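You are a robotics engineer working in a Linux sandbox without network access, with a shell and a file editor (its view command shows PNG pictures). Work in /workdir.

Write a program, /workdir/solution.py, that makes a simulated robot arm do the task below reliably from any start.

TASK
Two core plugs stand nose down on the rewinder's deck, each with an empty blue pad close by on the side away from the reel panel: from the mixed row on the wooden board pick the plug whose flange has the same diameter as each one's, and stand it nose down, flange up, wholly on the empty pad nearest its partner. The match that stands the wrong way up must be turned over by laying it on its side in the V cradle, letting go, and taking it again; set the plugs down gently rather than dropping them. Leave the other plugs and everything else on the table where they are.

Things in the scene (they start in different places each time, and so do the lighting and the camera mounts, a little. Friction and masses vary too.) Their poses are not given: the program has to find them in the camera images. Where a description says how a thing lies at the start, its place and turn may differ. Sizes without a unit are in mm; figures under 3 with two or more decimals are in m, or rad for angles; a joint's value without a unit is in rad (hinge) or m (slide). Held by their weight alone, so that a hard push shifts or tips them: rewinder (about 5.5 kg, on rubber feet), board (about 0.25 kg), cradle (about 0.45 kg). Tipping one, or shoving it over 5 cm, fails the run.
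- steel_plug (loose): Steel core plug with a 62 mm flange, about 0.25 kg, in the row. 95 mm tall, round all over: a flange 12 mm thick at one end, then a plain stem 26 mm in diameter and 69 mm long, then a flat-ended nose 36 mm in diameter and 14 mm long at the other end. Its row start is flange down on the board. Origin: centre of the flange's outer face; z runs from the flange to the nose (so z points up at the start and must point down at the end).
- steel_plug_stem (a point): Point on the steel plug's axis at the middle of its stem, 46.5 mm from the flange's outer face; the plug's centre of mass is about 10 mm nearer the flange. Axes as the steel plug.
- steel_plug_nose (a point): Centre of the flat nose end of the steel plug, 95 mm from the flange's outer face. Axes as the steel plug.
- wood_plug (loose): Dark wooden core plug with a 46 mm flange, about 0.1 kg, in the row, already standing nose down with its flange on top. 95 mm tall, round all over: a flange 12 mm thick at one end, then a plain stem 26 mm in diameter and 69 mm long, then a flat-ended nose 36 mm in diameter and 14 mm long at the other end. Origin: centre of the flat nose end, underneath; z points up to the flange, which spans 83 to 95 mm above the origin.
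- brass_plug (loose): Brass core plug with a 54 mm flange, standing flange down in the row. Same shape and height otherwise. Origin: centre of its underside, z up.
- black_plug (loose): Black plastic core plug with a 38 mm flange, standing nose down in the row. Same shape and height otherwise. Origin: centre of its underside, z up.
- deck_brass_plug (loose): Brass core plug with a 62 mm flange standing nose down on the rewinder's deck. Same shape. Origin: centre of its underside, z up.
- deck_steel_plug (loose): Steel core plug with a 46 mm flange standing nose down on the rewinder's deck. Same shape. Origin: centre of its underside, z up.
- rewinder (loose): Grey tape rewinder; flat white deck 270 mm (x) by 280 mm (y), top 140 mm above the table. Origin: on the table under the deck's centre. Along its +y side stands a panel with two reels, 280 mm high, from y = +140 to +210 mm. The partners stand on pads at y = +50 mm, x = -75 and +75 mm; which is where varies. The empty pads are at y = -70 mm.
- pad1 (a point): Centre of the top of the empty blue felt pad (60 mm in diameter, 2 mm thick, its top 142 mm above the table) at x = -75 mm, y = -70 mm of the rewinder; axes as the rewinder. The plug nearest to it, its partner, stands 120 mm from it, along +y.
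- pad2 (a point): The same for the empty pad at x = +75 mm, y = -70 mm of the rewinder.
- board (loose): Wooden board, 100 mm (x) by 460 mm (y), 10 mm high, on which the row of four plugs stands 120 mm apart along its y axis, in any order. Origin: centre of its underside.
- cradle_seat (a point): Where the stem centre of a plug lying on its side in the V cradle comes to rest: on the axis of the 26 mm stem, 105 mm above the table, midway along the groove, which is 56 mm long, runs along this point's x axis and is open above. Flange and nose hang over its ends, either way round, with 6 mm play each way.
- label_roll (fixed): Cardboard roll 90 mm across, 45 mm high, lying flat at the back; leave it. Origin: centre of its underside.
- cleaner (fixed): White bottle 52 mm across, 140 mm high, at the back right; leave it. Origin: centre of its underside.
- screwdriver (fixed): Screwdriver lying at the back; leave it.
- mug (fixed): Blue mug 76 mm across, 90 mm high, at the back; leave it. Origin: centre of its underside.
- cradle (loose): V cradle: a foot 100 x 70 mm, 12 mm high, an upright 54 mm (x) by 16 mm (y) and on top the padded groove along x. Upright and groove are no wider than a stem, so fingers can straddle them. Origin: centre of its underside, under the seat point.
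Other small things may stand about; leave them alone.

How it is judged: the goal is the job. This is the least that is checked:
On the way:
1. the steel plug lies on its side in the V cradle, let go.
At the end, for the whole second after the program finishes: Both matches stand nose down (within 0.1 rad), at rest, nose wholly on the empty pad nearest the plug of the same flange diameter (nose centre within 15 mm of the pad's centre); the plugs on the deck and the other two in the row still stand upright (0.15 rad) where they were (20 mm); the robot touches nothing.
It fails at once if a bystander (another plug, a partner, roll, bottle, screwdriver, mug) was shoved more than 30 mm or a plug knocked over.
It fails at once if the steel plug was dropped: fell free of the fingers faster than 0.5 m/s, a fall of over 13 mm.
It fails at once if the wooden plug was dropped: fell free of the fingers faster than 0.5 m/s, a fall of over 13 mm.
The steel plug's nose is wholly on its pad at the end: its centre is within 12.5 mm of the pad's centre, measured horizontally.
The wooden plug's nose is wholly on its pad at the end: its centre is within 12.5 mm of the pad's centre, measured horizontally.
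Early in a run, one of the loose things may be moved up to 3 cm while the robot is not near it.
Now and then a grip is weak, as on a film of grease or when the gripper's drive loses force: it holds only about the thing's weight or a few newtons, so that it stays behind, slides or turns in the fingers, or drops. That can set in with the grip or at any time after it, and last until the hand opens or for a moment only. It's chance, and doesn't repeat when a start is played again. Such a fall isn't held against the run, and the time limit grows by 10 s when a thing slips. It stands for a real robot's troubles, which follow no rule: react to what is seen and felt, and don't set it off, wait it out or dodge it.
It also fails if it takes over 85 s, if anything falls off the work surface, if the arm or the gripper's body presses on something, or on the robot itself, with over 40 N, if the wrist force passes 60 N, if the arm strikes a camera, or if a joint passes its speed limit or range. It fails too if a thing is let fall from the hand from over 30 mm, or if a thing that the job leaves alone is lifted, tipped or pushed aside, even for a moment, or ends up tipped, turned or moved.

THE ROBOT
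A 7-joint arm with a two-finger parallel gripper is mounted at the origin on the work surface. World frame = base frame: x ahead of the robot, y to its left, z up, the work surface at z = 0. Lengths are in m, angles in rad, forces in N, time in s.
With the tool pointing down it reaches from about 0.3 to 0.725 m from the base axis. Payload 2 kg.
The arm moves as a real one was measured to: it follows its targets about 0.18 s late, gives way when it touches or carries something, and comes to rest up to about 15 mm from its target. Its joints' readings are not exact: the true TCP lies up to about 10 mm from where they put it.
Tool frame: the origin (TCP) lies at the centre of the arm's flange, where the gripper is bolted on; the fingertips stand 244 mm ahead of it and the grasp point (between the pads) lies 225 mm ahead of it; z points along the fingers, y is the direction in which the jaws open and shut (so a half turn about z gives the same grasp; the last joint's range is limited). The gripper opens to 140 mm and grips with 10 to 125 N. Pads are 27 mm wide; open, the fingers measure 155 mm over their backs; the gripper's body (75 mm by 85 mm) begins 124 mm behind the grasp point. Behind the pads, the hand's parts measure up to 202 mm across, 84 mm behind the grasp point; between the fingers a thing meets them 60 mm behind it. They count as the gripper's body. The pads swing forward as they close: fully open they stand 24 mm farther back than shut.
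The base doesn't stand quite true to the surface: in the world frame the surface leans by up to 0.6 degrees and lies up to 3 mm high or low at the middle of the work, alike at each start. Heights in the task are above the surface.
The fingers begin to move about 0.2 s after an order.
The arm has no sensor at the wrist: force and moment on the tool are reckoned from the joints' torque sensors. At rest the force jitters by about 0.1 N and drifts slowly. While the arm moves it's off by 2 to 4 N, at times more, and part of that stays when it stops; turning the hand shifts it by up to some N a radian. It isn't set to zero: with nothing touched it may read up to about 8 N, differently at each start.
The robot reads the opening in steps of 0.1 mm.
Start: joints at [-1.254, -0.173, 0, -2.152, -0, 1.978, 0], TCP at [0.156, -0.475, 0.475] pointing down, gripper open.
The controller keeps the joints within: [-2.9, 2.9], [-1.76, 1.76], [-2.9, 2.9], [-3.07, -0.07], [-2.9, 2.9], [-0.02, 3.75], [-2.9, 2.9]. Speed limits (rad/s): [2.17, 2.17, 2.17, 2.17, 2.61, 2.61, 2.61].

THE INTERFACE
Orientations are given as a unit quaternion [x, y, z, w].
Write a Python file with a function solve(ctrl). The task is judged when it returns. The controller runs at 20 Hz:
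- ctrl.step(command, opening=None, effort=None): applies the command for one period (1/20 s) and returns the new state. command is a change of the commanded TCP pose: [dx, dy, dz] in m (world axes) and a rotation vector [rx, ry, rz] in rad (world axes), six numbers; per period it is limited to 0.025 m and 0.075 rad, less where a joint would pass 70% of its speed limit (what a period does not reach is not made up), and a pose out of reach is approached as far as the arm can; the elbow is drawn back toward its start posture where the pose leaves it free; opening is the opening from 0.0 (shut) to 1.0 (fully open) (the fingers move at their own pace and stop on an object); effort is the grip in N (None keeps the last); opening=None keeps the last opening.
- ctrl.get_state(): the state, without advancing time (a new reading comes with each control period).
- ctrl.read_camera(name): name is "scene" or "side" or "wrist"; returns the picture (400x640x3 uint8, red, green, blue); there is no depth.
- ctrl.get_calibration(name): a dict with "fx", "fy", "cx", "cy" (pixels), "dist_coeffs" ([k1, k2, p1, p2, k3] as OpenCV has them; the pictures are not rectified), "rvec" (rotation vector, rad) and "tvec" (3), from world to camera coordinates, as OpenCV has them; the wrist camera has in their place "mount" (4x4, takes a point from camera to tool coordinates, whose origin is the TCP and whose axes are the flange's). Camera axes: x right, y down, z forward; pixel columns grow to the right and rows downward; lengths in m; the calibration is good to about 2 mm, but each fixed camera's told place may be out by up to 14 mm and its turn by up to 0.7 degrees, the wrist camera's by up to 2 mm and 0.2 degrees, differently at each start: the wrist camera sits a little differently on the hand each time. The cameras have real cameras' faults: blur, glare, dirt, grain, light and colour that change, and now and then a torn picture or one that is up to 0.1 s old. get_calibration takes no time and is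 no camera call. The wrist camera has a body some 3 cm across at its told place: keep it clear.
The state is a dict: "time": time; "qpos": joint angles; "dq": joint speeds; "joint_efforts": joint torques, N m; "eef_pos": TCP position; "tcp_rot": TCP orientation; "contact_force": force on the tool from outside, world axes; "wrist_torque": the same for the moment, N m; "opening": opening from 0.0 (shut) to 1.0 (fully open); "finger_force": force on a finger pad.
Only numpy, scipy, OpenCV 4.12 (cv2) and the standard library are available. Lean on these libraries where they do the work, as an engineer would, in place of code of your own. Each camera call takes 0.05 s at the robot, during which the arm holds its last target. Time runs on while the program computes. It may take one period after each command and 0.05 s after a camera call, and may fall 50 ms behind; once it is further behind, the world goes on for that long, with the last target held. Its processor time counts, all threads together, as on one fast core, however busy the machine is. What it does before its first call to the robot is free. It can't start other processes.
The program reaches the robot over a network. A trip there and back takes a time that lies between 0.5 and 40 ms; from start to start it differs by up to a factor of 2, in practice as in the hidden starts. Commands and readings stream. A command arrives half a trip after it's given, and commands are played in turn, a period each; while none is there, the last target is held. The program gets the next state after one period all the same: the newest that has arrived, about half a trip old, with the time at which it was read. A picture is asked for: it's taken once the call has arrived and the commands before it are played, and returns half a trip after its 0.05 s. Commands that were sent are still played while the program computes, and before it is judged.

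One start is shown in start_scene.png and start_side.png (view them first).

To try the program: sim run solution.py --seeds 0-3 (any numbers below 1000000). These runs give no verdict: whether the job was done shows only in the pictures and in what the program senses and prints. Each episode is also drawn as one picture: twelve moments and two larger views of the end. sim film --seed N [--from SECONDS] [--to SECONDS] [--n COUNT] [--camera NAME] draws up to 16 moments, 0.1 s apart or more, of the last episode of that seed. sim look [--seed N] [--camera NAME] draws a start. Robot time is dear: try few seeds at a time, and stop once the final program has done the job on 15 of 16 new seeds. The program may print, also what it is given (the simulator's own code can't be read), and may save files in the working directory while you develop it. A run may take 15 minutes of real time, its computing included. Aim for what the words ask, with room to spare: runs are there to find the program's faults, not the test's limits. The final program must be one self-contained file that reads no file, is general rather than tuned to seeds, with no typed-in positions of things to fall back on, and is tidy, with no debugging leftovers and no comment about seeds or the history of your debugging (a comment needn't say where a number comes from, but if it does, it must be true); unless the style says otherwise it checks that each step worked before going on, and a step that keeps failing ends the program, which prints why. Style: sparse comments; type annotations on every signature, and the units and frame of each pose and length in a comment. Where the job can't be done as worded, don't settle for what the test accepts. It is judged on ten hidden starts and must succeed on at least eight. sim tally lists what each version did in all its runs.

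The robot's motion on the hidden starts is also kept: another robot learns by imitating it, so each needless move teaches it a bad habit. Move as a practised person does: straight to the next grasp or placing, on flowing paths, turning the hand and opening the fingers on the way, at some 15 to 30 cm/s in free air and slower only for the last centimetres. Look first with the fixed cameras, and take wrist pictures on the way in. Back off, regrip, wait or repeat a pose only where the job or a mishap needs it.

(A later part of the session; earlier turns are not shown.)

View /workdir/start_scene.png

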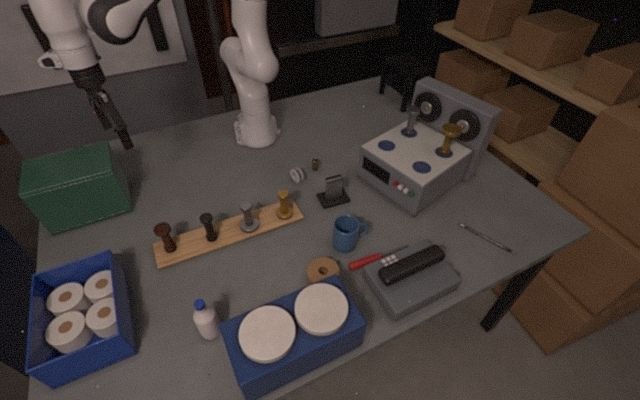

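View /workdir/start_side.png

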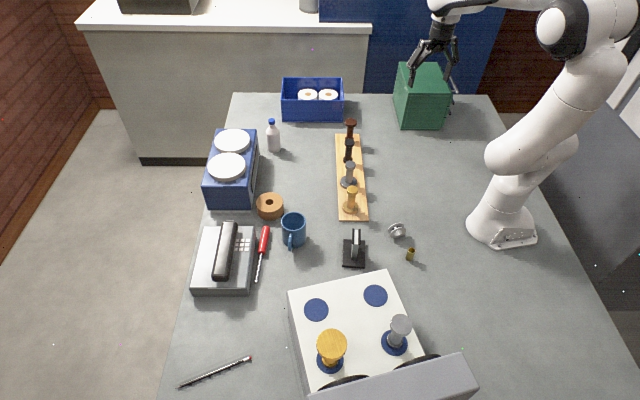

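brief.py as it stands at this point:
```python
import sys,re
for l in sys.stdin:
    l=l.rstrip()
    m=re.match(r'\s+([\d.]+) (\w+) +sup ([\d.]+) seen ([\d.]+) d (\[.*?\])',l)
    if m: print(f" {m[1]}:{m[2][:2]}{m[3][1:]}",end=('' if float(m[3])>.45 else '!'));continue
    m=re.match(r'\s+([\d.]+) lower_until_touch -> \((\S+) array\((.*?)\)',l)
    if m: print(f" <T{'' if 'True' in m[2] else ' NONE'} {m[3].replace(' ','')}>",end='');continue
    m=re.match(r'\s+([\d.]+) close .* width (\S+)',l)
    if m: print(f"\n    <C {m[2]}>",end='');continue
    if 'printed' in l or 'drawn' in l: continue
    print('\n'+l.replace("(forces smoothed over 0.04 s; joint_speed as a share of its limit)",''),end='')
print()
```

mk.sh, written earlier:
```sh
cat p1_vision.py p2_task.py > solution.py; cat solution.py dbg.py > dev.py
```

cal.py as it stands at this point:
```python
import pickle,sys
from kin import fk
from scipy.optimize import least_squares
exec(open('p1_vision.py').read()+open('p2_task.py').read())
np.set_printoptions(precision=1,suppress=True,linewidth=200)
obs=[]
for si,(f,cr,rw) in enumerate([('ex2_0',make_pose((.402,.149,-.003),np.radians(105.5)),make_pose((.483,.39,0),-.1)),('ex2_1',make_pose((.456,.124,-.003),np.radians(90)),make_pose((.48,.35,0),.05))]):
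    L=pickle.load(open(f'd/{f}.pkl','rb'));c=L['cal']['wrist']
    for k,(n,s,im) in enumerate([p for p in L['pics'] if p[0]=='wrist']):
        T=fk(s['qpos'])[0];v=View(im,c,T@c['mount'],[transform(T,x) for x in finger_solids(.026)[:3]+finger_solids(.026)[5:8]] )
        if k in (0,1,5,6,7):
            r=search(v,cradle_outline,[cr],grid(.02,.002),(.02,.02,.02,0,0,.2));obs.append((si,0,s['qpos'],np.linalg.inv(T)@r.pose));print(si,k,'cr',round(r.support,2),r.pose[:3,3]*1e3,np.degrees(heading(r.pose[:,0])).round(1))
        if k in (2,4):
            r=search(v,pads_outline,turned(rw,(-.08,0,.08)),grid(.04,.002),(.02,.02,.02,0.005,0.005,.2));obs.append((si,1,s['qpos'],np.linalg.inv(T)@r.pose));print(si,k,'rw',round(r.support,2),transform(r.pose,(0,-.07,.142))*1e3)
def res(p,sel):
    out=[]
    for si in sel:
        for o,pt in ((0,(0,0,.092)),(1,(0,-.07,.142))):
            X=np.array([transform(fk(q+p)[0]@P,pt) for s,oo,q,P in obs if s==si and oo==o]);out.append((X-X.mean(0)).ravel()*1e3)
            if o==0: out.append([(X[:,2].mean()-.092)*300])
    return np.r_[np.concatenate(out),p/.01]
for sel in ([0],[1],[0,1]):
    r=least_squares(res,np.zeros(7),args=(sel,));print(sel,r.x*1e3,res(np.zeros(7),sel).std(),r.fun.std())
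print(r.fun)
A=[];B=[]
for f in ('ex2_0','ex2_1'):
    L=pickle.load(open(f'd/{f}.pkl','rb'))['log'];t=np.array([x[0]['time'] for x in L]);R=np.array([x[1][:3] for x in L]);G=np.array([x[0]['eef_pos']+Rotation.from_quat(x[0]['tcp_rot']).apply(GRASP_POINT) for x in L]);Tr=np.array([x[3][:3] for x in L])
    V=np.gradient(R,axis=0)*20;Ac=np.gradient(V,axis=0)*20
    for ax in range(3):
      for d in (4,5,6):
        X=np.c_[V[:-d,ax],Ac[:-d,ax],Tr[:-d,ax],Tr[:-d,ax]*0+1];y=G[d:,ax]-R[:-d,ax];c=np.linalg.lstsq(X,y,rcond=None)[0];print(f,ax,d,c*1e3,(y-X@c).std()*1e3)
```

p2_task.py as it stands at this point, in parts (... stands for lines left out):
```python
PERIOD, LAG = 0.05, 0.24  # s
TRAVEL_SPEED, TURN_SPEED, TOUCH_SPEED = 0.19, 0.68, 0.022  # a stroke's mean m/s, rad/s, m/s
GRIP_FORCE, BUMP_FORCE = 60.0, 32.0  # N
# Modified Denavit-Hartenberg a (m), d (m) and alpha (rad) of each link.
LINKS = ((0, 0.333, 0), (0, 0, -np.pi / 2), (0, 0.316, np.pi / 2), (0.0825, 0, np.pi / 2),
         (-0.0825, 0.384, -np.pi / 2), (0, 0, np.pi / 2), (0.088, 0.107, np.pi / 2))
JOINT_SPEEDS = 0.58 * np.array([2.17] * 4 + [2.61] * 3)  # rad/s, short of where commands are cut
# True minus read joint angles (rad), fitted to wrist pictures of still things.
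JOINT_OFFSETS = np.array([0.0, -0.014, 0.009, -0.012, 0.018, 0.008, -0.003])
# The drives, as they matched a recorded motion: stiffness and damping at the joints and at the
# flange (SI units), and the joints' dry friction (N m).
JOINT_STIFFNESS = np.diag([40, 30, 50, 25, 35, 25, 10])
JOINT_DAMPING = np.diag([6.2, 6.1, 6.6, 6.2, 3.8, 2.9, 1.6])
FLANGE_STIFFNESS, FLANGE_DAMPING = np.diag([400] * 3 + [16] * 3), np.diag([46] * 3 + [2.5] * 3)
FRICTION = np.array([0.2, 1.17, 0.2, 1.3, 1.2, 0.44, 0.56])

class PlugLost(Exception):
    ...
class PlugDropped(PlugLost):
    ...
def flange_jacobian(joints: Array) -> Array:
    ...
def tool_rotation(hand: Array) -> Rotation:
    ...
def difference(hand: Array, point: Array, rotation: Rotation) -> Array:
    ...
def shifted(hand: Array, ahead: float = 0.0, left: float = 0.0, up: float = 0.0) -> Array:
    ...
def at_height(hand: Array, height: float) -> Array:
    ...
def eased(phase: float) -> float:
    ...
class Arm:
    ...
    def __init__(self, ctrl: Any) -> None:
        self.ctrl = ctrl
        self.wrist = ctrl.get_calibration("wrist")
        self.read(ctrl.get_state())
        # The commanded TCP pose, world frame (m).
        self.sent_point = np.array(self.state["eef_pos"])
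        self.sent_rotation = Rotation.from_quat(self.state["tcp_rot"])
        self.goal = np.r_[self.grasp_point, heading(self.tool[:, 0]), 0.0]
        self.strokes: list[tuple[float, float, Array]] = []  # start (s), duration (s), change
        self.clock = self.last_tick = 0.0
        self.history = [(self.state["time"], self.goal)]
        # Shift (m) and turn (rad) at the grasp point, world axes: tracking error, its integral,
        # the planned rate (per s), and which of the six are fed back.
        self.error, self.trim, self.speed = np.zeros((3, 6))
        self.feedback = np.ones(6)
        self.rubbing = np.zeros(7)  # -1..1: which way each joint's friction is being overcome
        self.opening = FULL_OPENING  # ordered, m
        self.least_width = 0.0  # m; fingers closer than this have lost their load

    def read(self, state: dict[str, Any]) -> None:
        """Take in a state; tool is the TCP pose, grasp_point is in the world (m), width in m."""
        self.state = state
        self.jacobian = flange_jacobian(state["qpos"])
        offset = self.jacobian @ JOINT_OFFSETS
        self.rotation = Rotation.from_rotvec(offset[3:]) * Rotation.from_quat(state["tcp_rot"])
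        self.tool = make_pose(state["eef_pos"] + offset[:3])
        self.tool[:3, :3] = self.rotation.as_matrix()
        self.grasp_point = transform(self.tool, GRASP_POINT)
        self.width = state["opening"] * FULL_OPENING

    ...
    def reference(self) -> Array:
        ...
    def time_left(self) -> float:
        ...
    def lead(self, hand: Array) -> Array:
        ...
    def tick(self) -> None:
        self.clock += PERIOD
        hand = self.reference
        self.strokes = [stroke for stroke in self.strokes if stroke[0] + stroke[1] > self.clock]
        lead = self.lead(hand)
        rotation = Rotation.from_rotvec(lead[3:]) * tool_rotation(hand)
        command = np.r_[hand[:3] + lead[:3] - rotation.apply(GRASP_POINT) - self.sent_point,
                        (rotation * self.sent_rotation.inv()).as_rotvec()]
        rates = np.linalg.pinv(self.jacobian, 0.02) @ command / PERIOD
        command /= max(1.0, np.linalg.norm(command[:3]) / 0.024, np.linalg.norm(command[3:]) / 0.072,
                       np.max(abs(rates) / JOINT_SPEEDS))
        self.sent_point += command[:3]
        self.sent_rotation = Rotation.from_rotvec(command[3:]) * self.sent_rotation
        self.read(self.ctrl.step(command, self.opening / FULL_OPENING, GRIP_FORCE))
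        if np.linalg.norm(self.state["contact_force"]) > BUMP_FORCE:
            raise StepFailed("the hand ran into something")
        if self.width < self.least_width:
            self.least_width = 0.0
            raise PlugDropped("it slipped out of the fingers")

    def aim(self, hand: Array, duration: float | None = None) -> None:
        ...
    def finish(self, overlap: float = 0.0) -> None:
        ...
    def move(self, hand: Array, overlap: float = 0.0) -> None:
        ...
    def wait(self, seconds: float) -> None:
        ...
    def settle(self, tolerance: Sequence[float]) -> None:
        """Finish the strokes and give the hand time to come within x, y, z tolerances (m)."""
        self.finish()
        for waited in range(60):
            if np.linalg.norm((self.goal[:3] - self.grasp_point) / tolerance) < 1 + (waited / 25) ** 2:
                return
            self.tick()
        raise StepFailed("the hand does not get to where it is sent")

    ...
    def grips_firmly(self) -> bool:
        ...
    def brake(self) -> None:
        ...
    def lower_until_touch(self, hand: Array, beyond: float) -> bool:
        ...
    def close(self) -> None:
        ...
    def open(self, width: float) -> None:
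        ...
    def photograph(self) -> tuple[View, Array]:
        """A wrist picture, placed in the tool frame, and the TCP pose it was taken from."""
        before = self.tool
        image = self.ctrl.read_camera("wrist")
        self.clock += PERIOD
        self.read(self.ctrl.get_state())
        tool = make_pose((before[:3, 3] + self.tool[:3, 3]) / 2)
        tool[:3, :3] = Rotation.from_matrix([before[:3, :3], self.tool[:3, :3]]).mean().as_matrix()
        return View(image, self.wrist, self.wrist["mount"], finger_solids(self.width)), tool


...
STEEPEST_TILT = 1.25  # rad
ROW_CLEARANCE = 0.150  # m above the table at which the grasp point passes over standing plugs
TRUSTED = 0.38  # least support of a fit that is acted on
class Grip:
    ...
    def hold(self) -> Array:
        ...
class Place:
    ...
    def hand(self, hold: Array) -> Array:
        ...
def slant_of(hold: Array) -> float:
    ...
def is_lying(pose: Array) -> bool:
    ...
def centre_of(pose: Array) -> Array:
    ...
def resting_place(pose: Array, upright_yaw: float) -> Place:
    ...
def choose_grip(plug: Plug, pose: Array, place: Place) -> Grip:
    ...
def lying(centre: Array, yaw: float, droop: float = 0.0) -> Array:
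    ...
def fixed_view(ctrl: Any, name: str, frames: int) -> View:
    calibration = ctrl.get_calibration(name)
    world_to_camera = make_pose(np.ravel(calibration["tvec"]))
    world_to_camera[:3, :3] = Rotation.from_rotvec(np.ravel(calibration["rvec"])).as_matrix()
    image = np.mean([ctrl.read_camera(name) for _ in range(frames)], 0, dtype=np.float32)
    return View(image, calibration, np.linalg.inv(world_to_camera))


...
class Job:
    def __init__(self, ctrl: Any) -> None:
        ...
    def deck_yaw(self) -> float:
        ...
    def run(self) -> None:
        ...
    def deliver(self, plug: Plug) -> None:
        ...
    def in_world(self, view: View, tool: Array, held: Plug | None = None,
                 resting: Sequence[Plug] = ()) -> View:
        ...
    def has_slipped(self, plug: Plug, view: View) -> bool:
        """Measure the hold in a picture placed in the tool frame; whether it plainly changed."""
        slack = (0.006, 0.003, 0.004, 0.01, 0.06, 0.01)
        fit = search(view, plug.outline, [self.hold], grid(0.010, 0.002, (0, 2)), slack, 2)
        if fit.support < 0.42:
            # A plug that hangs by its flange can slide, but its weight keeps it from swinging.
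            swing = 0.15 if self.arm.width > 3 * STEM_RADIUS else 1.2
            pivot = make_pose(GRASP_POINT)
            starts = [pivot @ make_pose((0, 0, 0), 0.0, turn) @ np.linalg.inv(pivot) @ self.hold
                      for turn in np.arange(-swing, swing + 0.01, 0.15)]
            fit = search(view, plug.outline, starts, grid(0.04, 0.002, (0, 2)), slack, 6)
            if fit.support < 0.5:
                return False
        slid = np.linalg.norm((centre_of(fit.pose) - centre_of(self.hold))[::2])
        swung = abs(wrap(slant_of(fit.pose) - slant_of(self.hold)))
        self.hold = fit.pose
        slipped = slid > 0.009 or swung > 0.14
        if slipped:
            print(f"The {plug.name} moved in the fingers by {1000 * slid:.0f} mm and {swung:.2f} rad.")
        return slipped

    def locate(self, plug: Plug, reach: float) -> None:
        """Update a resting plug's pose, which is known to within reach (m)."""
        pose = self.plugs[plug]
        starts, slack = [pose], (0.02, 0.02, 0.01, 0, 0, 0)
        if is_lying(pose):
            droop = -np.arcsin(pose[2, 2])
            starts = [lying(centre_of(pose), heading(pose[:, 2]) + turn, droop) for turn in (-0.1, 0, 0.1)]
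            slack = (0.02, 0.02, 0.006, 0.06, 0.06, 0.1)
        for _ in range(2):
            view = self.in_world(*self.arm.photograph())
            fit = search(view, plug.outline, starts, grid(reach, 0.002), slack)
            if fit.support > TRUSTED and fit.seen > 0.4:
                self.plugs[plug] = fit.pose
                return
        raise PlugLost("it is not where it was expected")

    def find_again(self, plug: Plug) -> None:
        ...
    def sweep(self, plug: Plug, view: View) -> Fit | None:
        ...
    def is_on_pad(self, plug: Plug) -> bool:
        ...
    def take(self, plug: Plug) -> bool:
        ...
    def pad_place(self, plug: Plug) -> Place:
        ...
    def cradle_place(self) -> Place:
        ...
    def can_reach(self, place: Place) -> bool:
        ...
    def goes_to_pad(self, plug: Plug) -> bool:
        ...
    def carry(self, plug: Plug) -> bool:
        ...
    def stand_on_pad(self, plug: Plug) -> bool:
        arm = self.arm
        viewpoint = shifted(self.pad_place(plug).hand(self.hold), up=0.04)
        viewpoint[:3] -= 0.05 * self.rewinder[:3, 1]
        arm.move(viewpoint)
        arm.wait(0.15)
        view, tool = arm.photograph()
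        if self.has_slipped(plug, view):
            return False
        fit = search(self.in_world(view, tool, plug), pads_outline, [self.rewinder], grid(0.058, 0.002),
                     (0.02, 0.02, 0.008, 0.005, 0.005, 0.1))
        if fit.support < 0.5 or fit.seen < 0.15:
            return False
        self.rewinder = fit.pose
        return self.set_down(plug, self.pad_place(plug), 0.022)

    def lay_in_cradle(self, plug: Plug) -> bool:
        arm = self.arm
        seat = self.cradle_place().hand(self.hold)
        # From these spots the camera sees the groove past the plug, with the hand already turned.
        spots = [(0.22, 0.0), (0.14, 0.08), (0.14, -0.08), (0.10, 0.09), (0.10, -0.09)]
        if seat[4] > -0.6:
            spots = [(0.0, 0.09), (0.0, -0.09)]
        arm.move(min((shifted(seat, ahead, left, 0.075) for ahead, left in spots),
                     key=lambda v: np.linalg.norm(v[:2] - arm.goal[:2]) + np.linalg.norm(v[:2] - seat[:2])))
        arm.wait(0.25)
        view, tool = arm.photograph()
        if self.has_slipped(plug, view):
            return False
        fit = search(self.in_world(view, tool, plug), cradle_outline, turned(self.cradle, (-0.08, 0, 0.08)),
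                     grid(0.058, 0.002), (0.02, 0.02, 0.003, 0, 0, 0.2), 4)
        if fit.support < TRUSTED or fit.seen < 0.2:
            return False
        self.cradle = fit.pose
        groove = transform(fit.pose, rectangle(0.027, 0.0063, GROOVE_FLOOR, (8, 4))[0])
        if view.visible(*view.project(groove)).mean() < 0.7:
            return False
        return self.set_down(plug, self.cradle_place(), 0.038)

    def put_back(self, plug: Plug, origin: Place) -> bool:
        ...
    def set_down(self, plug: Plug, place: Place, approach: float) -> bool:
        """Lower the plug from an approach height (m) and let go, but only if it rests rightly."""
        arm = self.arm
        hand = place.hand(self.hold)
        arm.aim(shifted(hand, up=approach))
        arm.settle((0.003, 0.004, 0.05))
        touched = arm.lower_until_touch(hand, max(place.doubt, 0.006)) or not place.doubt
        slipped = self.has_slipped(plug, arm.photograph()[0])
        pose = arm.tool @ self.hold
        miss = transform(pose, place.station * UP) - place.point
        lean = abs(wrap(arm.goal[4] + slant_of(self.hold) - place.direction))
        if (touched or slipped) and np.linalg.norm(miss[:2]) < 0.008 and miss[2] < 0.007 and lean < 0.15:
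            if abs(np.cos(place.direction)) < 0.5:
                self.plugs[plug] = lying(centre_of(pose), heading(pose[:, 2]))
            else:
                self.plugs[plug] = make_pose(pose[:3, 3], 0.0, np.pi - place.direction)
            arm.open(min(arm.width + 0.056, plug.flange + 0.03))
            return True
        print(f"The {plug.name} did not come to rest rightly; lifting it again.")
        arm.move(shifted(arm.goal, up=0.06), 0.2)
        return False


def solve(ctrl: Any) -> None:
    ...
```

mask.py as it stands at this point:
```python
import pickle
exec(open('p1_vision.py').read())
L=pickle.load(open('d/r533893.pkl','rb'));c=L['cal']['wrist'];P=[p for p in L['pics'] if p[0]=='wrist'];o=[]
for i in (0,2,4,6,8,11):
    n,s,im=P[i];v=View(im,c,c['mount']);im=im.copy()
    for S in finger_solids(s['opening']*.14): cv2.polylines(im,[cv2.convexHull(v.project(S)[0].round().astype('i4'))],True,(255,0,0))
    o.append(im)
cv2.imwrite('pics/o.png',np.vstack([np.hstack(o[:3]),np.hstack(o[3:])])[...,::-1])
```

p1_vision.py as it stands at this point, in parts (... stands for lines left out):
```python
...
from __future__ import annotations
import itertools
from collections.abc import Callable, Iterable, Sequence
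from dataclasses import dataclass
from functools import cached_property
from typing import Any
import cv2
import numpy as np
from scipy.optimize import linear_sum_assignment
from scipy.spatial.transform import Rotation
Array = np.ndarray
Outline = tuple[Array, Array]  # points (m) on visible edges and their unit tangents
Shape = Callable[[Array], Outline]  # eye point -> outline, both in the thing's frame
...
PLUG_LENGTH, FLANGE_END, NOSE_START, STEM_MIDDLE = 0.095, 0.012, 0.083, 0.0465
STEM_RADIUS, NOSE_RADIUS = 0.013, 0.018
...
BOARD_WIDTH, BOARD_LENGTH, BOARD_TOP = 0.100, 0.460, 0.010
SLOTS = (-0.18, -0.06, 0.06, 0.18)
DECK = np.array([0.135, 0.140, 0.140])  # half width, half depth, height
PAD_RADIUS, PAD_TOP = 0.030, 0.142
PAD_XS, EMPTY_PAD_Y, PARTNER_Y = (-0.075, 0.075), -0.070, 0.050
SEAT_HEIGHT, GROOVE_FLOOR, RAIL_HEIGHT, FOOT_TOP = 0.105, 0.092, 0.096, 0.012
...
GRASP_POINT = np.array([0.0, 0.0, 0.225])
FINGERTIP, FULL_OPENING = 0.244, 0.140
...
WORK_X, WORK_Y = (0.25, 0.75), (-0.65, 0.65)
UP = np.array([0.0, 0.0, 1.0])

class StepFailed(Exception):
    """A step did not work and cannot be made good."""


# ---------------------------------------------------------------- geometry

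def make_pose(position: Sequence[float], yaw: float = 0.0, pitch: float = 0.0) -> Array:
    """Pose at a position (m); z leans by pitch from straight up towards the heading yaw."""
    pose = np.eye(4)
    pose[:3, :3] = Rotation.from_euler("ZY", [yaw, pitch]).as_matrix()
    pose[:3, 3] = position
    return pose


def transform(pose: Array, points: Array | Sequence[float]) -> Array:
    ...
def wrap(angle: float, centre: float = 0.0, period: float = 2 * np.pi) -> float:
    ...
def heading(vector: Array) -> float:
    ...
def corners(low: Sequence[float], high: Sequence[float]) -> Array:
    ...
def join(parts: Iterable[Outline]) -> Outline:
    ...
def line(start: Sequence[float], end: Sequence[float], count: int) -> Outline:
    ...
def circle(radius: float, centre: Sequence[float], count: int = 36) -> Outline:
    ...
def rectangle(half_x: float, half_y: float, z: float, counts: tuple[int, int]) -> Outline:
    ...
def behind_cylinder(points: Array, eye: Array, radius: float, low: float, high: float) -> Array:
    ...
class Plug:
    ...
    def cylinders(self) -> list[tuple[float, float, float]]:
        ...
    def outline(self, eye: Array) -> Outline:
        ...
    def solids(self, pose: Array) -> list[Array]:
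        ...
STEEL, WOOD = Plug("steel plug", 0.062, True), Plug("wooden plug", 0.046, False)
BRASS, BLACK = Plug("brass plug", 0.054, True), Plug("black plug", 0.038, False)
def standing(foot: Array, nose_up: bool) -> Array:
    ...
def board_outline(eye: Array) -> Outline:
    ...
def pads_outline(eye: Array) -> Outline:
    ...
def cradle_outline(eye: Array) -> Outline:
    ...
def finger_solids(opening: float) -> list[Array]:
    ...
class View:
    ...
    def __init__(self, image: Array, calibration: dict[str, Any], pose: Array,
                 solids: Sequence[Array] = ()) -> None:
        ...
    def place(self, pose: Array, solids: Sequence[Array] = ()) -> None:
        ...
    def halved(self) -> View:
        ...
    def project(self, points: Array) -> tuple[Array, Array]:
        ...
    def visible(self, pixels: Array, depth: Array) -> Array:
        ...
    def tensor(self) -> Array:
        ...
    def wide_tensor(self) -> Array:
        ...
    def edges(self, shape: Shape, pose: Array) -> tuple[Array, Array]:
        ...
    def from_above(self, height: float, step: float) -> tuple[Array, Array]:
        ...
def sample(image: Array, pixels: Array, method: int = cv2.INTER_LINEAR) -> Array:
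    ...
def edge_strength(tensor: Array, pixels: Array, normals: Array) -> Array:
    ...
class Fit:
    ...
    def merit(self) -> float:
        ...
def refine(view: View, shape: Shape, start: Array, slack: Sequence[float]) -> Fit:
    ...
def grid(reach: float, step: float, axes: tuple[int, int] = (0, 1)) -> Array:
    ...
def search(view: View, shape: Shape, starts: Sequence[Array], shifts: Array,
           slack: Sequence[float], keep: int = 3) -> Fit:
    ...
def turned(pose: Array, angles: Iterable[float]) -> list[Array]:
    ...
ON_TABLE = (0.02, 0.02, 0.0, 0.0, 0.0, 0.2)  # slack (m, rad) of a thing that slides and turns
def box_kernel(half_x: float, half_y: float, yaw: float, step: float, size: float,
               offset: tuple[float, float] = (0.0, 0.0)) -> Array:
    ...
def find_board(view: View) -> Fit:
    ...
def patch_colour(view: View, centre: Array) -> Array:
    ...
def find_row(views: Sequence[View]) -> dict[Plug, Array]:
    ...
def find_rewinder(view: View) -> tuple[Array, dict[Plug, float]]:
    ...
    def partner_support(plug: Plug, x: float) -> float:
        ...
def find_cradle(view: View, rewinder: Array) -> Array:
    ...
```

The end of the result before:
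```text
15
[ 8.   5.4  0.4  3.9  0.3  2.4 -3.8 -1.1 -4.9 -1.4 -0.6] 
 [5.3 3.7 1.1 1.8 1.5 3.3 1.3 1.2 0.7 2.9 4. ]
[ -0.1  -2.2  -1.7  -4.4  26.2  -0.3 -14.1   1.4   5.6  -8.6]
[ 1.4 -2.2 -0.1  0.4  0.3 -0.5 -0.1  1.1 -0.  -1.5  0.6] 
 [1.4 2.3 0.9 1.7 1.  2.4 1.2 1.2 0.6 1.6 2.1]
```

```bash
cd /workdir; python3 - <<'E'
s=open('p2_task.py').read()
def rep(a,b):
    global s
    assert s.count(a)==1,(a,s.count(a))
    s=s.replace(a,b)
rep('''# True minus read joint angles (rad), fitted to wrist pictures of still things.
JOINT_OFFSETS = np.array([0.0, -0.014, 0.009, -0.012, 0.018, 0.008, -0.003])
''','''# Fitted to recorded wrist pictures and touch-downs: true minus read joint angles (rad), and the
# pose of the robot's base frame in the world frame used here, whose z = 0 is the work surface.
JOINT_OFFSETS = np.array([0.0, -0.002, -0.002, -0.0045, 0.026, 0.0, -0.014])
BASE_ROTATION = Rotation.from_rotvec([0.0086, 0.0056, 0.0])
BASE = make_pose((0.0, 0.0, 0.0014)) @ rigid(BASE_ROTATION, np.zeros(3))
''')
s=s.replace("BASE = make_pose((0.0, 0.0, 0.0014)) @ rigid(BASE_ROTATION, np.zeros(3))","BASE = rigid(BASE_ROTATION, (0.0, 0.0, 0.0014))")
rep('''        self.rotation = Rotation.from_rotvec(offset[3:]) * Rotation.from_quat(state["tcp_rot"])
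        self.tool = make_pose(state["eef_pos"] + offset[:3])
        self.tool[:3, :3] = self.rotation.as_matrix()
''','''        self.rotation = BASE_ROTATION * Rotation.from_rotvec(offset[3:]) * Rotation.from_quat(state["tcp_rot"])
        self.tool = rigid(self.rotation, transform(BASE, state["eef_pos"] + offset[:3]))
''')
rep("# The commanded TCP pose, world frame (m).","# The commanded TCP pose, base frame (m).")
rep('''        rotation = Rotation.from_rotvec(lead[3:]) * tool_rotation(hand)
        command = np.r_[hand[:3] + lead[:3] - rotation.apply(GRASP_POINT) - self.sent_point,
                        (rotation * self.sent_rotation.inv()).as_rotvec()]
''','''        rotation = BASE_ROTATION.inv() * Rotation.from_rotvec(lead[3:]) * tool_rotation(hand)
        point = transform(np.linalg.inv(BASE), hand[:3] + lead[:3]) - rotation.apply(GRASP_POINT)
        command = np.r_[point - self.sent_point, (rotation * self.sent_rotation.inv()).as_rotvec()]
''')
rep('''        before = self.tool
        image''','''        point, rotation = self.tool[:3, 3], self.rotation
        image''')
rep('''        tool = make_pose((before[:3, 3] + self.tool[:3, 3]) / 2)
        tool[:3, :3] = Rotation.from_matrix([before[:3, :3], self.tool[:3, :3]]).mean().as_matrix()
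''','''        tool = rigid(Rotation.concatenate([rotation, self.rotation]).mean(), (point + self.tool[:3, 3]) / 2)
''')
rep('''    world_to_camera = make_pose(np.ravel(calibration["tvec"]))
    world_to_camera[:3, :3] = Rotation.from_rotvec(np.ravel(calibration["rvec"])).as_matrix()
''','''    base_to_camera = rigid(Rotation.from_rotvec(np.ravel(calibration["rvec"])), np.ravel(calibration["tvec"]))
''')
rep("np.linalg.inv(world_to_camera)","BASE @ np.linalg.inv(base_to_camera)")
rep("[pose], (0.02, 0.02, 0.01, 0, 0, 0)","[pose], (0.02, 0.02, 0.004, 0, 0, 0)")
rep("slid > 0.009","slid > 0.011")
rep("viewpoint[:3] -= 0.05 *","viewpoint[:3] -= 0.04 *")
rep("(0.02, 0.02, 0.008, 0.005, 0.005, 0.1))","(0.02, 0.02, 0.004, 0.004, 0.004, 0.1))")
rep('''            if np.linalg.norm((self.goal[:3] - self.grasp_point) / tolerance) < 1 + (waited / 25) ** 2:
''','''            coasting = 0.1 * self.jacobian @ self.state["dq"]
            soon = self.grasp_point + coasting[:3] + np.cross(coasting[3:], self.rotation.apply(GRASP_POINT))
            if np.linalg.norm((self.goal[:3] - soon) / tolerance) < 1 + (waited / 20) ** 2:
''')
rep('''        slipped = self.has_slipped(plug, arm.photograph()[0])
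        pose = arm.tool @ self.hold
''','''        planned = self.hold
        slipped = self.has_slipped(plug, arm.photograph()[0])
        if not slipped:
            self.hold = planned
        pose = arm.tool @ self.hold
''')
rep('''        if (touched or slipped) and np.linalg.norm(miss[:2]) < 0.008 and miss[2] < 0.007 and lean < 0.15:
            if abs(np.cos(place.direction)) < 0.5:
''','''        on_its_side = abs(np.cos(place.direction)) < 0.5
        if ((touched or slipped) and np.linalg.norm(miss[:2]) < 0.008 and lean < 0.15
                and miss[2] < (0.007 if on_its_side else 0.011)):
            if on_its_side:
''')
open('p2_task.py','w').write(s)
s=open('p1_vision.py').read()
rep('''def make_pose(''','''def rigid(rotation: Rotation, position: Array | Sequence[float]) -> Array:
    """Pose with a rotation at a position (m)."""
    pose = np.eye(4)
    pose[:3, :3], pose[:3, 3] = rotation.as_matrix(), position
    return pose


def make_pose(''')
rep('''    pose = np.eye(4)
    pose[:3, :3] = Rotation.from_euler("ZY", [yaw, pitch]).as_matrix()
    pose[:3, 3] = position
    return pose
''','''    return rigid(Rotation.from_euler("ZY", [yaw, pitch]), position)
''')
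open('p1_vision.py','w').write(s)
E
sh mk.sh; sim run dev.py --seeds 12,17-23 > log1.txt; python3 brief.py < log1.txt; grep -A1 close log1.txt | grep sup | cut -c1-70
```

```text

seed 12: ran (32.22 s, 0.93 s of it while the program computed)
  peaks : {'wrist_N': 8.48, 'joint_speed': 0.61} 3.6:st.73
    <C 23.2> 6.0:st.72 8.7:st.53 8.7:cr.83 <T [0.2,-0.4,2.6]> 11.1:st.60 13.1:st.71
    <C 22.8> 15.2:st.75 17.8:st.77 17.8:pa.89 <T [1.9,2.2,-4.]> 19.8:st.74 20.8:pa.93 20.8:st.73 23.0:wo.66
    <C 43.7> 25.2:wo.73 27.7:wo.73 27.7:pa.96 <T [1.,0.9,-5.]> 29.5:wo.60 30.5:pa.87 30.6:wo.70
    tag 543375
seed 17: ran (30.55 s, 0.83 s of it while the program computed)
  peaks : {'wrist_N': 6.28, 'joint_speed': 0.69} 3.2:st.71
    <C 23.1> 5.5:st.64 8.1:st.68 8.1:cr.86 <T [0.5,0.7,1.2]> 10.3:st.61 12.4:st.70
    <C 22.9> 14.3:st.76 16.9:st.79 16.9:pa.91 <T [1.8,1.5,-4.1]> 18.6:st.76 19.6:pa.94 19.7:st.76 21.7:wo.67
    <C 43.7> 23.8:wo.72 26.3:wo.76 26.3:pa.97 <T [-0.,0.6,-1.3]> 27.8:wo.70 28.8:pa.85 28.9:wo.71
    tag 516276
seed 18: ran (32.12 s, 0.74 s of it while the program computed)
  peaks : {'wrist_N': 7.27, 'joint_speed': 0.7} 3.9:st.66
    <C 23.2> 6.4:st.64 9.0:st.72 9.0:cr.67 <T [2.4,1.2,0.1]> 11.4:st.57 13.4:st.63
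    <C 23.0> 16.0:st.57 18.6:st.75 18.6:pa.93 <T [0.5,3.3,-2.5]> 20.3:st.75 21.3:pa.92 21.3:st.68 23.2:wo.69
    <C 43.7> 25.6:wo.64 27.7:wo.72 27.7:pa.92 <T [1.1,1.2,-3.6]> 29.4:wo.63 30.4:pa.87 30.4:wo.73
    tag 559178
seed 19: ran (34.58 s, 0.85 s of it while the program computed)
  peaks : {'wrist_N': 7.49, 'joint_speed': 0.64} 4.0:st.66
    <C 23.5> 6.3:st.66 9.0:st.63 9.0:cr.84 <T [0.4,0.4,0.5]> 11.4:st.59 13.4:st.66
    <C 22.9> 15.4:st.70 17.9:st.74 17.9:pa.93 <T [1.2,3.2,-4.]> 19.8:st.73 20.8:pa.92 20.8:st.74 24.1:wo.67
    <C 43.8> 26.4:wo.70 30.1:wo.77 30.1:pa.96 <T [0.5,0.5,-4.4]> 31.8:wo.58 32.8:pa.88 32.9:wo.59
    tag 539604
seed 20: ran (36.17 s, 0.99 s of it while the program computed)
  peaks : {'wrist_N': 7.91, 'joint_speed': 0.67} 3.2:st.74
    <C 23.2> 5.8:st.70 8.6:st.71 8.6:cr.82 <T [1.,1.4,0.7]> 11.0:st.56 13.0:st.66
    <C 22.9>
    The grip on the steel plug is weak; putting it down to take it afresh. 15.5:st.12! 15.5:st.70
    The steel plug moved in the fingers by 32 mm and 0.01 rad.
    Looking for the steel plug: it slipped out of the fingers. 16.8:st.81
    <C 23.0> 19.1:st.73 21.8:st.72 21.8:pa.93 <T [2.2,2.,-2.2]> 23.5:st.67 24.6:pa.87 24.6:st.74 26.8:wo.72
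    <C 43.8> 29.0:wo.72 31.6:wo.76 31.6:pa.95 <T [0.1,0.7,-2.8]> 33.4:wo.68 34.4:pa.91 34.5:wo.73
    tag 548583
seed 21: ran (32.0 s, 0.94 s of it while the program computed)
  peaks : {'wrist_N': 8.98, 'joint_speed': 0.67} 3.7:st.76
    <C 23.2> 6.2:st.66 8.9:st.72 8.9:cr.52 9.9:st.67 9.9:cr.68 <T [0.8,0.4,1.6]> 12.1:st.71 14.1:st.61
    <C 22.8> 16.5:st.76 19.1:st.77 19.1:pa.89 <T [0.7,3.4,-2.6]> 20.9:st.77 21.9:pa.90 21.9:st.73 23.6:wo.68
    <C 43.8> 25.9:wo.70 27.6:wo.72 27.6:pa.98 <T [0.8,1.4,-2.7]> 29.3:wo.69 30.3:pa.88 30.3:wo.61
    tag 547124
seed 22: ran (36.22 s, 0.92 s of it while the program computed)
  peaks : {'wrist_N': 8.85, 'joint_speed': 0.68} 3.1:st.73
    <C 23.3> 5.5:st.61 8.2:st.66 8.2:cr.82 9.2:st.71 9.2:cr.79 <T [1.2,0.5,1.]> 11.4:st.68 13.5:st.68
    <C 22.9> 16.0:st.75 18.6:st.72 18.6:pa.91 <T [2.4,1.7,-4.]> 20.4:st.76 21.4:pa.76 21.5:st.60 25.2:wo.71
    <C 43.8> 27.5:wo.72 31.8:wo.75 31.8:pa.98 <T [-0.,0.5,-1.6]> 33.5:wo.69 34.5:pa.91 34.5:wo.72
    tag 534105
seed 23: ran (34.89 s, 0.76 s of it while the program computed)
  peaks : {'wrist_N': 8.21, 'joint_speed': 0.65} 3.6:st.60
    <C 23.0> 6.2:st.62 8.8:st.65 8.8:cr.85 <T [-0.1,0.7,0.1]> 11.3:st.55 13.3:st.67
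    <C 22.8> 15.2:st.75 17.7:st.62 17.7:pa.93 <T [2.3,1.7,-3.7]> 19.7:st.62 20.7:pa.95 20.7:st.69 24.2:wo.74
    <C 43.8> 26.4:wo.68 30.5:wo.79 30.5:pa.92 <T [1.5,1.4,-4.]> 32.2:wo.78 33.2:pa.89 33.2:wo.79
    tag 524001
8 run
    6.0 steel  sup 0.72 seen 0.61 d [ 0.7 -0.9 -3.1] [-0.4 -0.3 -0.3] 
    15.2 steel  sup 0.75 seen 0.69 d [ 0.7  0.2 -0.5] [ 0.1 -0.3 -0.1]
    25.2 wooden sup 0.73 seen 0.81 d [ 1.4 -0.   0.6] [-0.2 -0.4 -0. ]
    5.5 steel  sup 0.64 seen 0.61 d [ 1.2 -1.1 -0.6] [-0.1 -0.7 -0.1] 
    14.3 steel  sup 0.76 seen 0.69 d [ 0.2  0.2 -1.7] [ 0.1  0.1 -0.2]
    23.8 wooden sup 0.72 seen 0.81 d [ 0.3 -0.  -1.1] [-0.5  0.3  0. ]
    6.4 steel  sup 0.64 seen 0.62 d [ 2.3 -1.5  2.3] [-0. -2. -0.] at 
    16.0 steel  sup 0.57 seen 0.70 d [ 1.7  0.1 -3.3] [ 0.1 -0.5 -0.1]
    25.6 wooden sup 0.64 seen 0.82 d [ 0.4  0.4 -1.1] [-0.1 -0.   0. ]
    6.3 steel  sup 0.66 seen 0.59 d [ 0.8 -0.  -2.8] [-0.3 -0.4 -0.2] 
    15.4 steel  sup 0.70 seen 0.69 d [ 1.2  0.5 -1.9] [ 0.1 -0.5 -0.2]
    26.4 wooden sup 0.70 seen 0.79 d [2.3 0.3 1.3] [-0.2 -0.6 -0. ] at
    5.8 steel  sup 0.70 seen 0.61 d [ 1.5 -1.2 -1.1] [-0.2  0.3 -0.2] 
    19.1 steel  sup 0.73 seen 0.69 d [ 0.7 -0.5 -1.5] [ 0.  -0.2 -0. ]
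    29.0 wooden sup 0.72 seen 0.83 d [-0.3  0.2 -1.3] [-0.2  0.3  0. ]
    6.2 steel  sup 0.66 seen 0.61 d [ 1.8 -1.3 -2. ] [-0.2  0.2 -0.1] 
    16.5 steel  sup 0.76 seen 0.69 d [ 0.5  0.  -1.8] [ 0.3  0.  -0.4]
    25.9 wooden sup 0.70 seen 0.83 d [-0.1  0.2 -1.3] [-1.  -0.3 -0. ]
    5.5 steel  sup 0.61 seen 0.61 d [ 1.7 -1.4 -1.1] [-0.4  0.1 -0.3] 
    16.0 steel  sup 0.75 seen 0.71 d [ 1.   0.3 -0.3] [ 0.2  0.  -0.4]
    27.5 wooden sup 0.72 seen 0.84 d [-0.1 -0.1 -1.8] [-0.3  0.5  0. ]
    6.2 steel  sup 0.62 seen 0.61 d [ 3.  -1.2  5.4] [-0.1 -1.1 -0.1] 
    15.2 steel  sup 0.75 seen 0.69 d [ 0.9  0.6 -2.1] [ 0.  -0.4 -0. ]
    26.4 wooden sup 0.68 seen 0.82 d [ 0.1  0.7 -1.3] [-0.1  0.6  0. ]
```

```bash
cd /workdir; sed -i 's/(0.14, 0.08), (0.14, -0.08), (0.10, 0.09), (0.10, -0.09)/(0.14, 0.09), (0.14, -0.09), (0.10, 0.10), (0.10, -0.10)/' p2_task.py; sh mk.sh
cat > drop.py <<'E'

_CASE=CASE
_st={'n':0,'t':None,'prev':1}
def _step(s,c,o=None,e=None):
    t=s.c.get_state()['time'];k,delay,w,dur=_CASE
    if o==0 and _st['prev']>0:
        _st['n']+=1
        if _st['n']==k:_st['t']=t
    _st['prev']=o
    if _st['t'] is not None and o==0 and delay<t-_st['t']<delay+dur: o=w/140
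    return s.c.step(c,o,e)
_C.step=_step
E
i=0; for c in "(3,2.6,60,.4)" "(2,2.2,27.5,.5)" "(1,2.2,27.5,.5)" "(2,1.9,70,.4)"; do i=$((i+1)); (cat dev.py; sed "s/=CASE/=$c/" drop.py) > dv$i.py; sim run dv$i.py --seeds $((22+i)) > logd$i.txt; python3 brief.py < logd$i.txt; grep drawn logd$i.txt; done; sim tally
```

```text

seed 23: stopped at 30.28 s: the program stopped with an error, or used up its computing time (30.28 s, 0.62 s of it while the program computed)
  peaks : {'wrist_N': 8.12, 'joint_speed': 0.65}
    Traceback (most recent call last):
      File "/workdir/dv1.py", line 851, in deliver
        if self.take(plug) and self.carry(plug) and self.is_on_pad(plug):
                               ~~~~~~~~~~^^^^^^
      File "/workdir/dv1.py", line 1067, in carry
        if self.stand_on_pad(plug):
           ~~~~~~~~~~~~~~~~~^^^^^^
      File "/workdir/dv1.py", line 1080, in stand_on_pad
        arm.move(viewpoint)
        ~~~~~~~~^^^^^^^^^^^
      File "/workdir/dv1.py", line 659, in move
        self.finish(overlap)
        ~~~~~~~~~~~^^^^^^^^^
      File "/workdir/dv1.py", line 655, in finish
        self.tick()
        ~~~~~~~~~^^
      File "/workdir/dv1.py", line 1167, in _t
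        _tick(self); _L['log'].append((self.state, self.reference, self.error.copy(), self.trim.copy(), self.opening))
        ~~~~~^^^^^^
      File "/workdir/dv1.py", line 639, in tick
        raise PlugDropped("it slipped out of the fingers")
    program.PlugDropped: it slipped out of the fingers

    During handling of the above exception, another exception occurred:

    Traceback (most recent call last):
      File "/workdir/dv1.py", line 1191, in solve
        try: _solve(_C(ctrl))
             ~~~~~~^^^^^^^^^^
      File "/workdir/dv1.py", line 1152, in solve
        Job(ctrl).run()
        ~~~~~~~~~~~~~^^
      File "/workdir/dv1.py", line 843, in run
        self.deliver(plug)
        ~~~~~~~~~~~~^^^^^^
      File "/workdir/dv1.py", line 860, in deliver
        self.find_again(plug)
        ~~~~~~~~~~~~~~~^^^^^^
      File "/workdir/dv1.py", line 921, in find_again
        fit = self.sweep(plug, self.in_world(*arm.photograph()))
      File "/workdir/dv1.py", line 941, in sweep
        spots = spots[(on_deck == (floor == DECK[2])) & view.visible(*view.project(spots))]
                                                        ~~~~~~~~~~~~^^^^^^^^^^^^^^^^^^^^^^
      File "/workdir/dv1.py", line 229, in visible
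        return sample(self.free_depth, pixels, cv2.INTER_NEAREST) > depth
               ~~~~~~^^^^^^^^^^^^^^^^^^^^^^^^^^^^^^^^^^^^^^^^^^^^
      File "/workdir/dv1.py", line 266, in sample
        return cv2.remap(image, grid, None, method).reshape(pixels.shape[:-1] + image.shape[2:])
               ~~~~~~~~~^^^^^^^^^^^^^^^^^^^^^^^^^^^
    cv2.error: OpenCV(4.12.0) /io/opencv/modules/imgproc/src/imgwarp.cpp:1713: error: (-215:Assertion failed) dst.cols < SHRT_MAX && dst.rows < SHRT_MAX && src.cols < SHRT_MAX && src.rows < SHRT_MAX in function 'remap'
 3.6:st.60
    <C 23.0> 6.1:st.62 8.8:st.64 8.8:cr.83 <T [0.1,0.7,0.8]> 11.1:st.56 13.1:st.67
    <C 22.9> 15.1:st.76 17.6:st.73 17.6:pa.93 <T [2.1,1.8,-2.3]> 19.4:st.73 20.4:pa.95 20.4:st.69 23.9:wo.74
    <C 43.8> 26.2:wo.69
    Looking for the wooden plug: it slipped out of the fingers. 30.2:wo.51 30.2:wo.33! 30.2:wo.44!
    tag 524001
1 run
seed 23 drawn, picture: /workdir/pics/film_48_23.png

seed 24: stopped at 19.29 s: the program stopped with an error, or used up its computing time (19.29 s, 0.79 s of it while the program computed)
  peaks : {'wrist_N': 6.21, 'joint_speed': 0.66}
    Traceback (most recent call last):
      File "/workdir/dv2.py", line 851, in deliver
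        if self.take(plug) and self.carry(plug) and self.is_on_pad(plug):
                               ~~~~~~~~~~^^^^^^
      File "/workdir/dv2.py", line 1067, in carry
        if self.stand_on_pad(plug):
           ~~~~~~~~~~~~~~~~~^^^^^^
      File "/workdir/dv2.py", line 1080, in stand_on_pad
        arm.move(viewpoint)
        ~~~~~~~~^^^^^^^^^^^
      File "/workdir/dv2.py", line 659, in move
        self.finish(overlap)
        ~~~~~~~~~~~^^^^^^^^^
      File "/workdir/dv2.py", line 655, in finish
        self.tick()
        ~~~~~~~~~^^
      File "/workdir/dv2.py", line 1167, in _t
        _tick(self); _L['log'].append((self.state, self.reference, self.error.copy(), self.trim.copy(), self.opening))
        ~~~~~^^^^^^
      File "/workdir/dv2.py", line 639, in tick
        raise PlugDropped("it slipped out of the fingers")
    program.PlugDropped: it slipped out of the fingers

    During handling of the above exception, another exception occurred:

    Traceback (most recent call last):
      File "/workdir/dv2.py", line 1191, in solve
        try: _solve(_C(ctrl))
             ~~~~~~^^^^^^^^^^
      File "/workdir/dv2.py", line 1152, in solve
        Job(ctrl).run()
        ~~~~~~~~~~~~~^^
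      File "/workdir/dv2.py", line 843, in run
        self.deliver(plug)
        ~~~~~~~~~~~~^^^^^^
      File "/workdir/dv2.py", line 860, in deliver
        self.find_again(plug)
        ~~~~~~~~~~~~~~~^^^^^^
      File "/workdir/dv2.py", line 921, in find_again
        fit = self.sweep(plug, self.in_world(*arm.photograph()))
      File "/workdir/dv2.py", line 941, in sweep
        spots = spots[(on_deck == (floor == DECK[2])) & view.visible(*view.project(spots))]
                                                        ~~~~~~~~~~~~^^^^^^^^^^^^^^^^^^^^^^
      File "/workdir/dv2.py", line 229, in visible
        return sample(self.free_depth, pixels, cv2.INTER_NEAREST) > depth
               ~~~~~~^^^^^^^^^^^^^^^^^^^^^^^^^^^^^^^^^^^^^^^^^^^^
      File "/workdir/dv2.py", line 266, in sample
        return cv2.remap(image, grid, None, method).reshape(pixels.shape[:-1] + image.shape[2:])
               ~~~~~~~~~^^^^^^^^^^^^^^^^^^^^^^^^^^^
    cv2.error: OpenCV(4.12.0) /io/opencv/modules/imgproc/src/imgwarp.cpp:1713: error: (-215:Assertion failed) dst.cols < SHRT_MAX && dst.rows < SHRT_MAX && src.cols < SHRT_MAX && src.rows < SHRT_MAX in function 'remap'
 3.9:st.68
    <C 23.0> 6.3:st.49 8.9:st.62 8.9:cr.56 <T [1.1,0.3,0.8]> 11.1:st.64 13.2:st.64
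    <C 22.9> 15.2:st.76
    Looking for the steel plug: it slipped out of the fingers. 19.2:st.29! 19.2:st.63 19.2:st.39!
    tag 537123
1 run
seed 24 drawn, picture: /workdir/pics/film_49_24.png

seed 25: stopped at 13.89 s: the program stopped with an error, or used up its computing time (13.89 s, 0.72 s of it while the program computed)
  peaks : {'wrist_N': 4.09, 'joint_speed': 0.58}
    Traceback (most recent call last):
      File "/workdir/dv3.py", line 851, in deliver
        if self.take(plug) and self.carry(plug) and self.is_on_pad(plug):
           ~~~~~~~~~^^^^^^
      File "/workdir/dv3.py", line 1004, in take
        self.locate(plug, 0.02 if self.astride else 0.058)
        ~~~~~~~~~~~^^^^^^^^^^^^^^^^^^^^^^^^^^^^^^^^^^^^^^^
      File "/workdir/dv3.py", line 908, in locate
        raise PlugLost("it is not where it was expected")
    program.PlugLost: it is not where it was expected

    During handling of the above exception, another exception occurred:

    Traceback (most recent call last):
      File "/workdir/dv3.py", line 1191, in solve
        try: _solve(_C(ctrl))
             ~~~~~~^^^^^^^^^^
      File "/workdir/dv3.py", line 1152, in solve
        Job(ctrl).run()
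        ~~~~~~~~~~~~~^^
      File "/workdir/dv3.py", line 843, in run
        self.deliver(plug)
        ~~~~~~~~~~~~^^^^^^
      File "/workdir/dv3.py", line 860, in deliver
        self.find_again(plug)
        ~~~~~~~~~~~~~~~^^^^^^
      File "/workdir/dv3.py", line 921, in find_again
        fit = self.sweep(plug, self.in_world(*arm.photograph()))
      File "/workdir/dv3.py", line 941, in sweep
        spots = spots[(on_deck == (floor == DECK[2])) & view.visible(*view.project(spots))]
                                                        ~~~~~~~~~~~~^^^^^^^^^^^^^^^^^^^^^^
      File "/workdir/dv3.py", line 229, in visible
        return sample(self.free_depth, pixels, cv2.INTER_NEAREST) > depth
               ~~~~~~^^^^^^^^^^^^^^^^^^^^^^^^^^^^^^^^^^^^^^^^^^^^
      File "/workdir/dv3.py", line 266, in sample
        return cv2.remap(image, grid, None, method).reshape(pixels.shape[:-1] + image.shape[2:])
               ~~~~~~~~~^^^^^^^^^^^^^^^^^^^^^^^^^^^
    cv2.error: OpenCV(4.12.0) /io/opencv/modules/imgproc/src/imgwarp.cpp:1713: error: (-215:Assertion failed) dst.cols < SHRT_MAX && dst.rows < SHRT_MAX && src.cols < SHRT_MAX && src.rows < SHRT_MAX in function 'remap'
 4.4:st.76
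    <C 23.2> 6.8:st.63
    Looking for the steel plug: it slipped out of the fingers. 11.5:st.29! 11.5:st.30!
    Looking for the steel plug: it is not where it was expected. 13.8:st.24! 13.8:st.47 13.8:st.50
    tag 556459
1 run
seed 25 drawn, picture: /workdir/pics/film_50_25.png

seed 26: stopped at 19.57 s: the program stopped with an error, or used up its computing time (19.57 s, 0.62 s of it while the program computed)
  peaks : {'wrist_N': 7.33, 'joint_speed': 0.66}
    Traceback (most recent call last):
      File "/workdir/dv4.py", line 851, in deliver
        if self.take(plug) and self.carry(plug) and self.is_on_pad(plug):
                               ~~~~~~~~~~^^^^^^
      File "/workdir/dv4.py", line 1067, in carry
        if self.stand_on_pad(plug):
           ~~~~~~~~~~~~~~~~~^^^^^^
      File "/workdir/dv4.py", line 1080, in stand_on_pad
        arm.move(viewpoint)
        ~~~~~~~~^^^^^^^^^^^
      File "/workdir/dv4.py", line 659, in move
        self.finish(overlap)
        ~~~~~~~~~~~^^^^^^^^^
      File "/workdir/dv4.py", line 655, in finish
        self.tick()
        ~~~~~~~~~^^
      File "/workdir/dv4.py", line 1167, in _t
        _tick(self); _L['log'].append((self.state, self.reference, self.error.copy(), self.trim.copy(), self.opening))
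        ~~~~~^^^^^^
      File "/workdir/dv4.py", line 639, in tick
        raise PlugDropped("it slipped out of the fingers")
    program.PlugDropped: it slipped out of the fingers

    During handling of the above exception, another exception occurred:

    Traceback (most recent call last):
      File "/workdir/dv4.py", line 1191, in solve
        try: _solve(_C(ctrl))
             ~~~~~~^^^^^^^^^^
      File "/workdir/dv4.py", line 1152, in solve
        Job(ctrl).run()
        ~~~~~~~~~~~~~^^
      File "/workdir/dv4.py", line 843, in run
        self.deliver(plug)
        ~~~~~~~~~~~~^^^^^^
      File "/workdir/dv4.py", line 860, in deliver
        self.find_again(plug)
        ~~~~~~~~~~~~~~~^^^^^^
      File "/workdir/dv4.py", line 921, in find_again
        fit = self.sweep(plug, self.in_world(*arm.photograph()))
      File "/workdir/dv4.py", line 941, in sweep
        spots = spots[(on_deck == (floor == DECK[2])) & view.visible(*view.project(spots))]
                                                        ~~~~~~~~~~~~^^^^^^^^^^^^^^^^^^^^^^
      File "/workdir/dv4.py", line 229, in visible
        return sample(self.free_depth, pixels, cv2.INTER_NEAREST) > depth
               ~~~~~~^^^^^^^^^^^^^^^^^^^^^^^^^^^^^^^^^^^^^^^^^^^^
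      File "/workdir/dv4.py", line 266, in sample
        return cv2.remap(image, grid, None, method).reshape(pixels.shape[:-1] + image.shape[2:])
               ~~~~~~~~~^^^^^^^^^^^^^^^^^^^^^^^^^^^
    cv2.error: OpenCV(4.12.0) /io/opencv/modules/imgproc/src/imgwarp.cpp:1713: error: (-215:Assertion failed) dst.cols < SHRT_MAX && dst.rows < SHRT_MAX && src.cols < SHRT_MAX && src.rows < SHRT_MAX in function 'remap'
 3.8:st.64
    <C 23.5> 6.2:st.62 8.9:st.65 8.9:cr.69 <T [0.6,0.6,0.7]> 11.5:st.54 13.5:st.63
    <C 23.0> 16.0:st.67
    Looking for the steel plug: it slipped out of the fingers. 19.5:st.29! 19.5:st.37! 19.5:st.41!
    tag 558790
1 run
seed 26 drawn, picture: /workdir/pics/film_51_26.png
version 1, grab.py: 14 runs, on seeds 0-11; peak wrist force 0 N, highest fall 0 mm, largest shift of a thing to be left alone 0 mm
version 2, ex1.py: 1 runs, on seeds 0; peak wrist force 1 N, highest fall 0 mm, largest shift of a thing to be left alone 0 mm
version 3, dev.py: 2 runs, on seeds 0-1; peak wrist force 7 N, highest fall 44 mm, largest shift of a thing to be left alone 83 mm
version 4, ex2.py: 2 runs, on seeds 0-1; peak wrist force 2 N, highest fall 0 mm, largest shift of a thing to be left alone 0 mm
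version 5, dev.py: 4 runs, on seeds 0-3; peak wrist force 10 N, highest fall 0 mm, largest shift of a thing to be left alone 0 mm
version 6, dev.py: 8 runs, on seeds 4-11; peak wrist force 34 N, highest fall 9 mm, largest shift of a thing to be left alone 95 mm
version 7, dev.py: 8 runs, on seeds 6,8,11-16; peak wrist force 10 N, highest fall 1 mm, largest shift of a thing to be left alone 0 mm
version 8, dev.py: 8 runs, on seeds 12,17-23; peak wrist force 9 N, highest fall 0 mm, largest shift of a thing to be left alone 0 mm
version 9, dv1.py: 1 runs, on seeds 23; peak wrist force 8 N, highest fall 147 mm, largest shift of a thing to be left alone 0 mm
version 10, dv2.py: 1 runs, on seeds 24; peak wrist force 6 N, highest fall 46 mm, largest shift of a thing to be left alone 0 mm
version 11, dv3.py: 1 runs, on seeds 25; peak wrist force 4 N, highest fall 101 mm, largest shift of a thing to be left alone 0 mm
version 12, dv4.py: 1 runs, on seeds 26; peak wrist force 7 N, highest fall 49 mm, largest shift of a thing to be left alone 0 mm
The program as it stands hasn't run.
```

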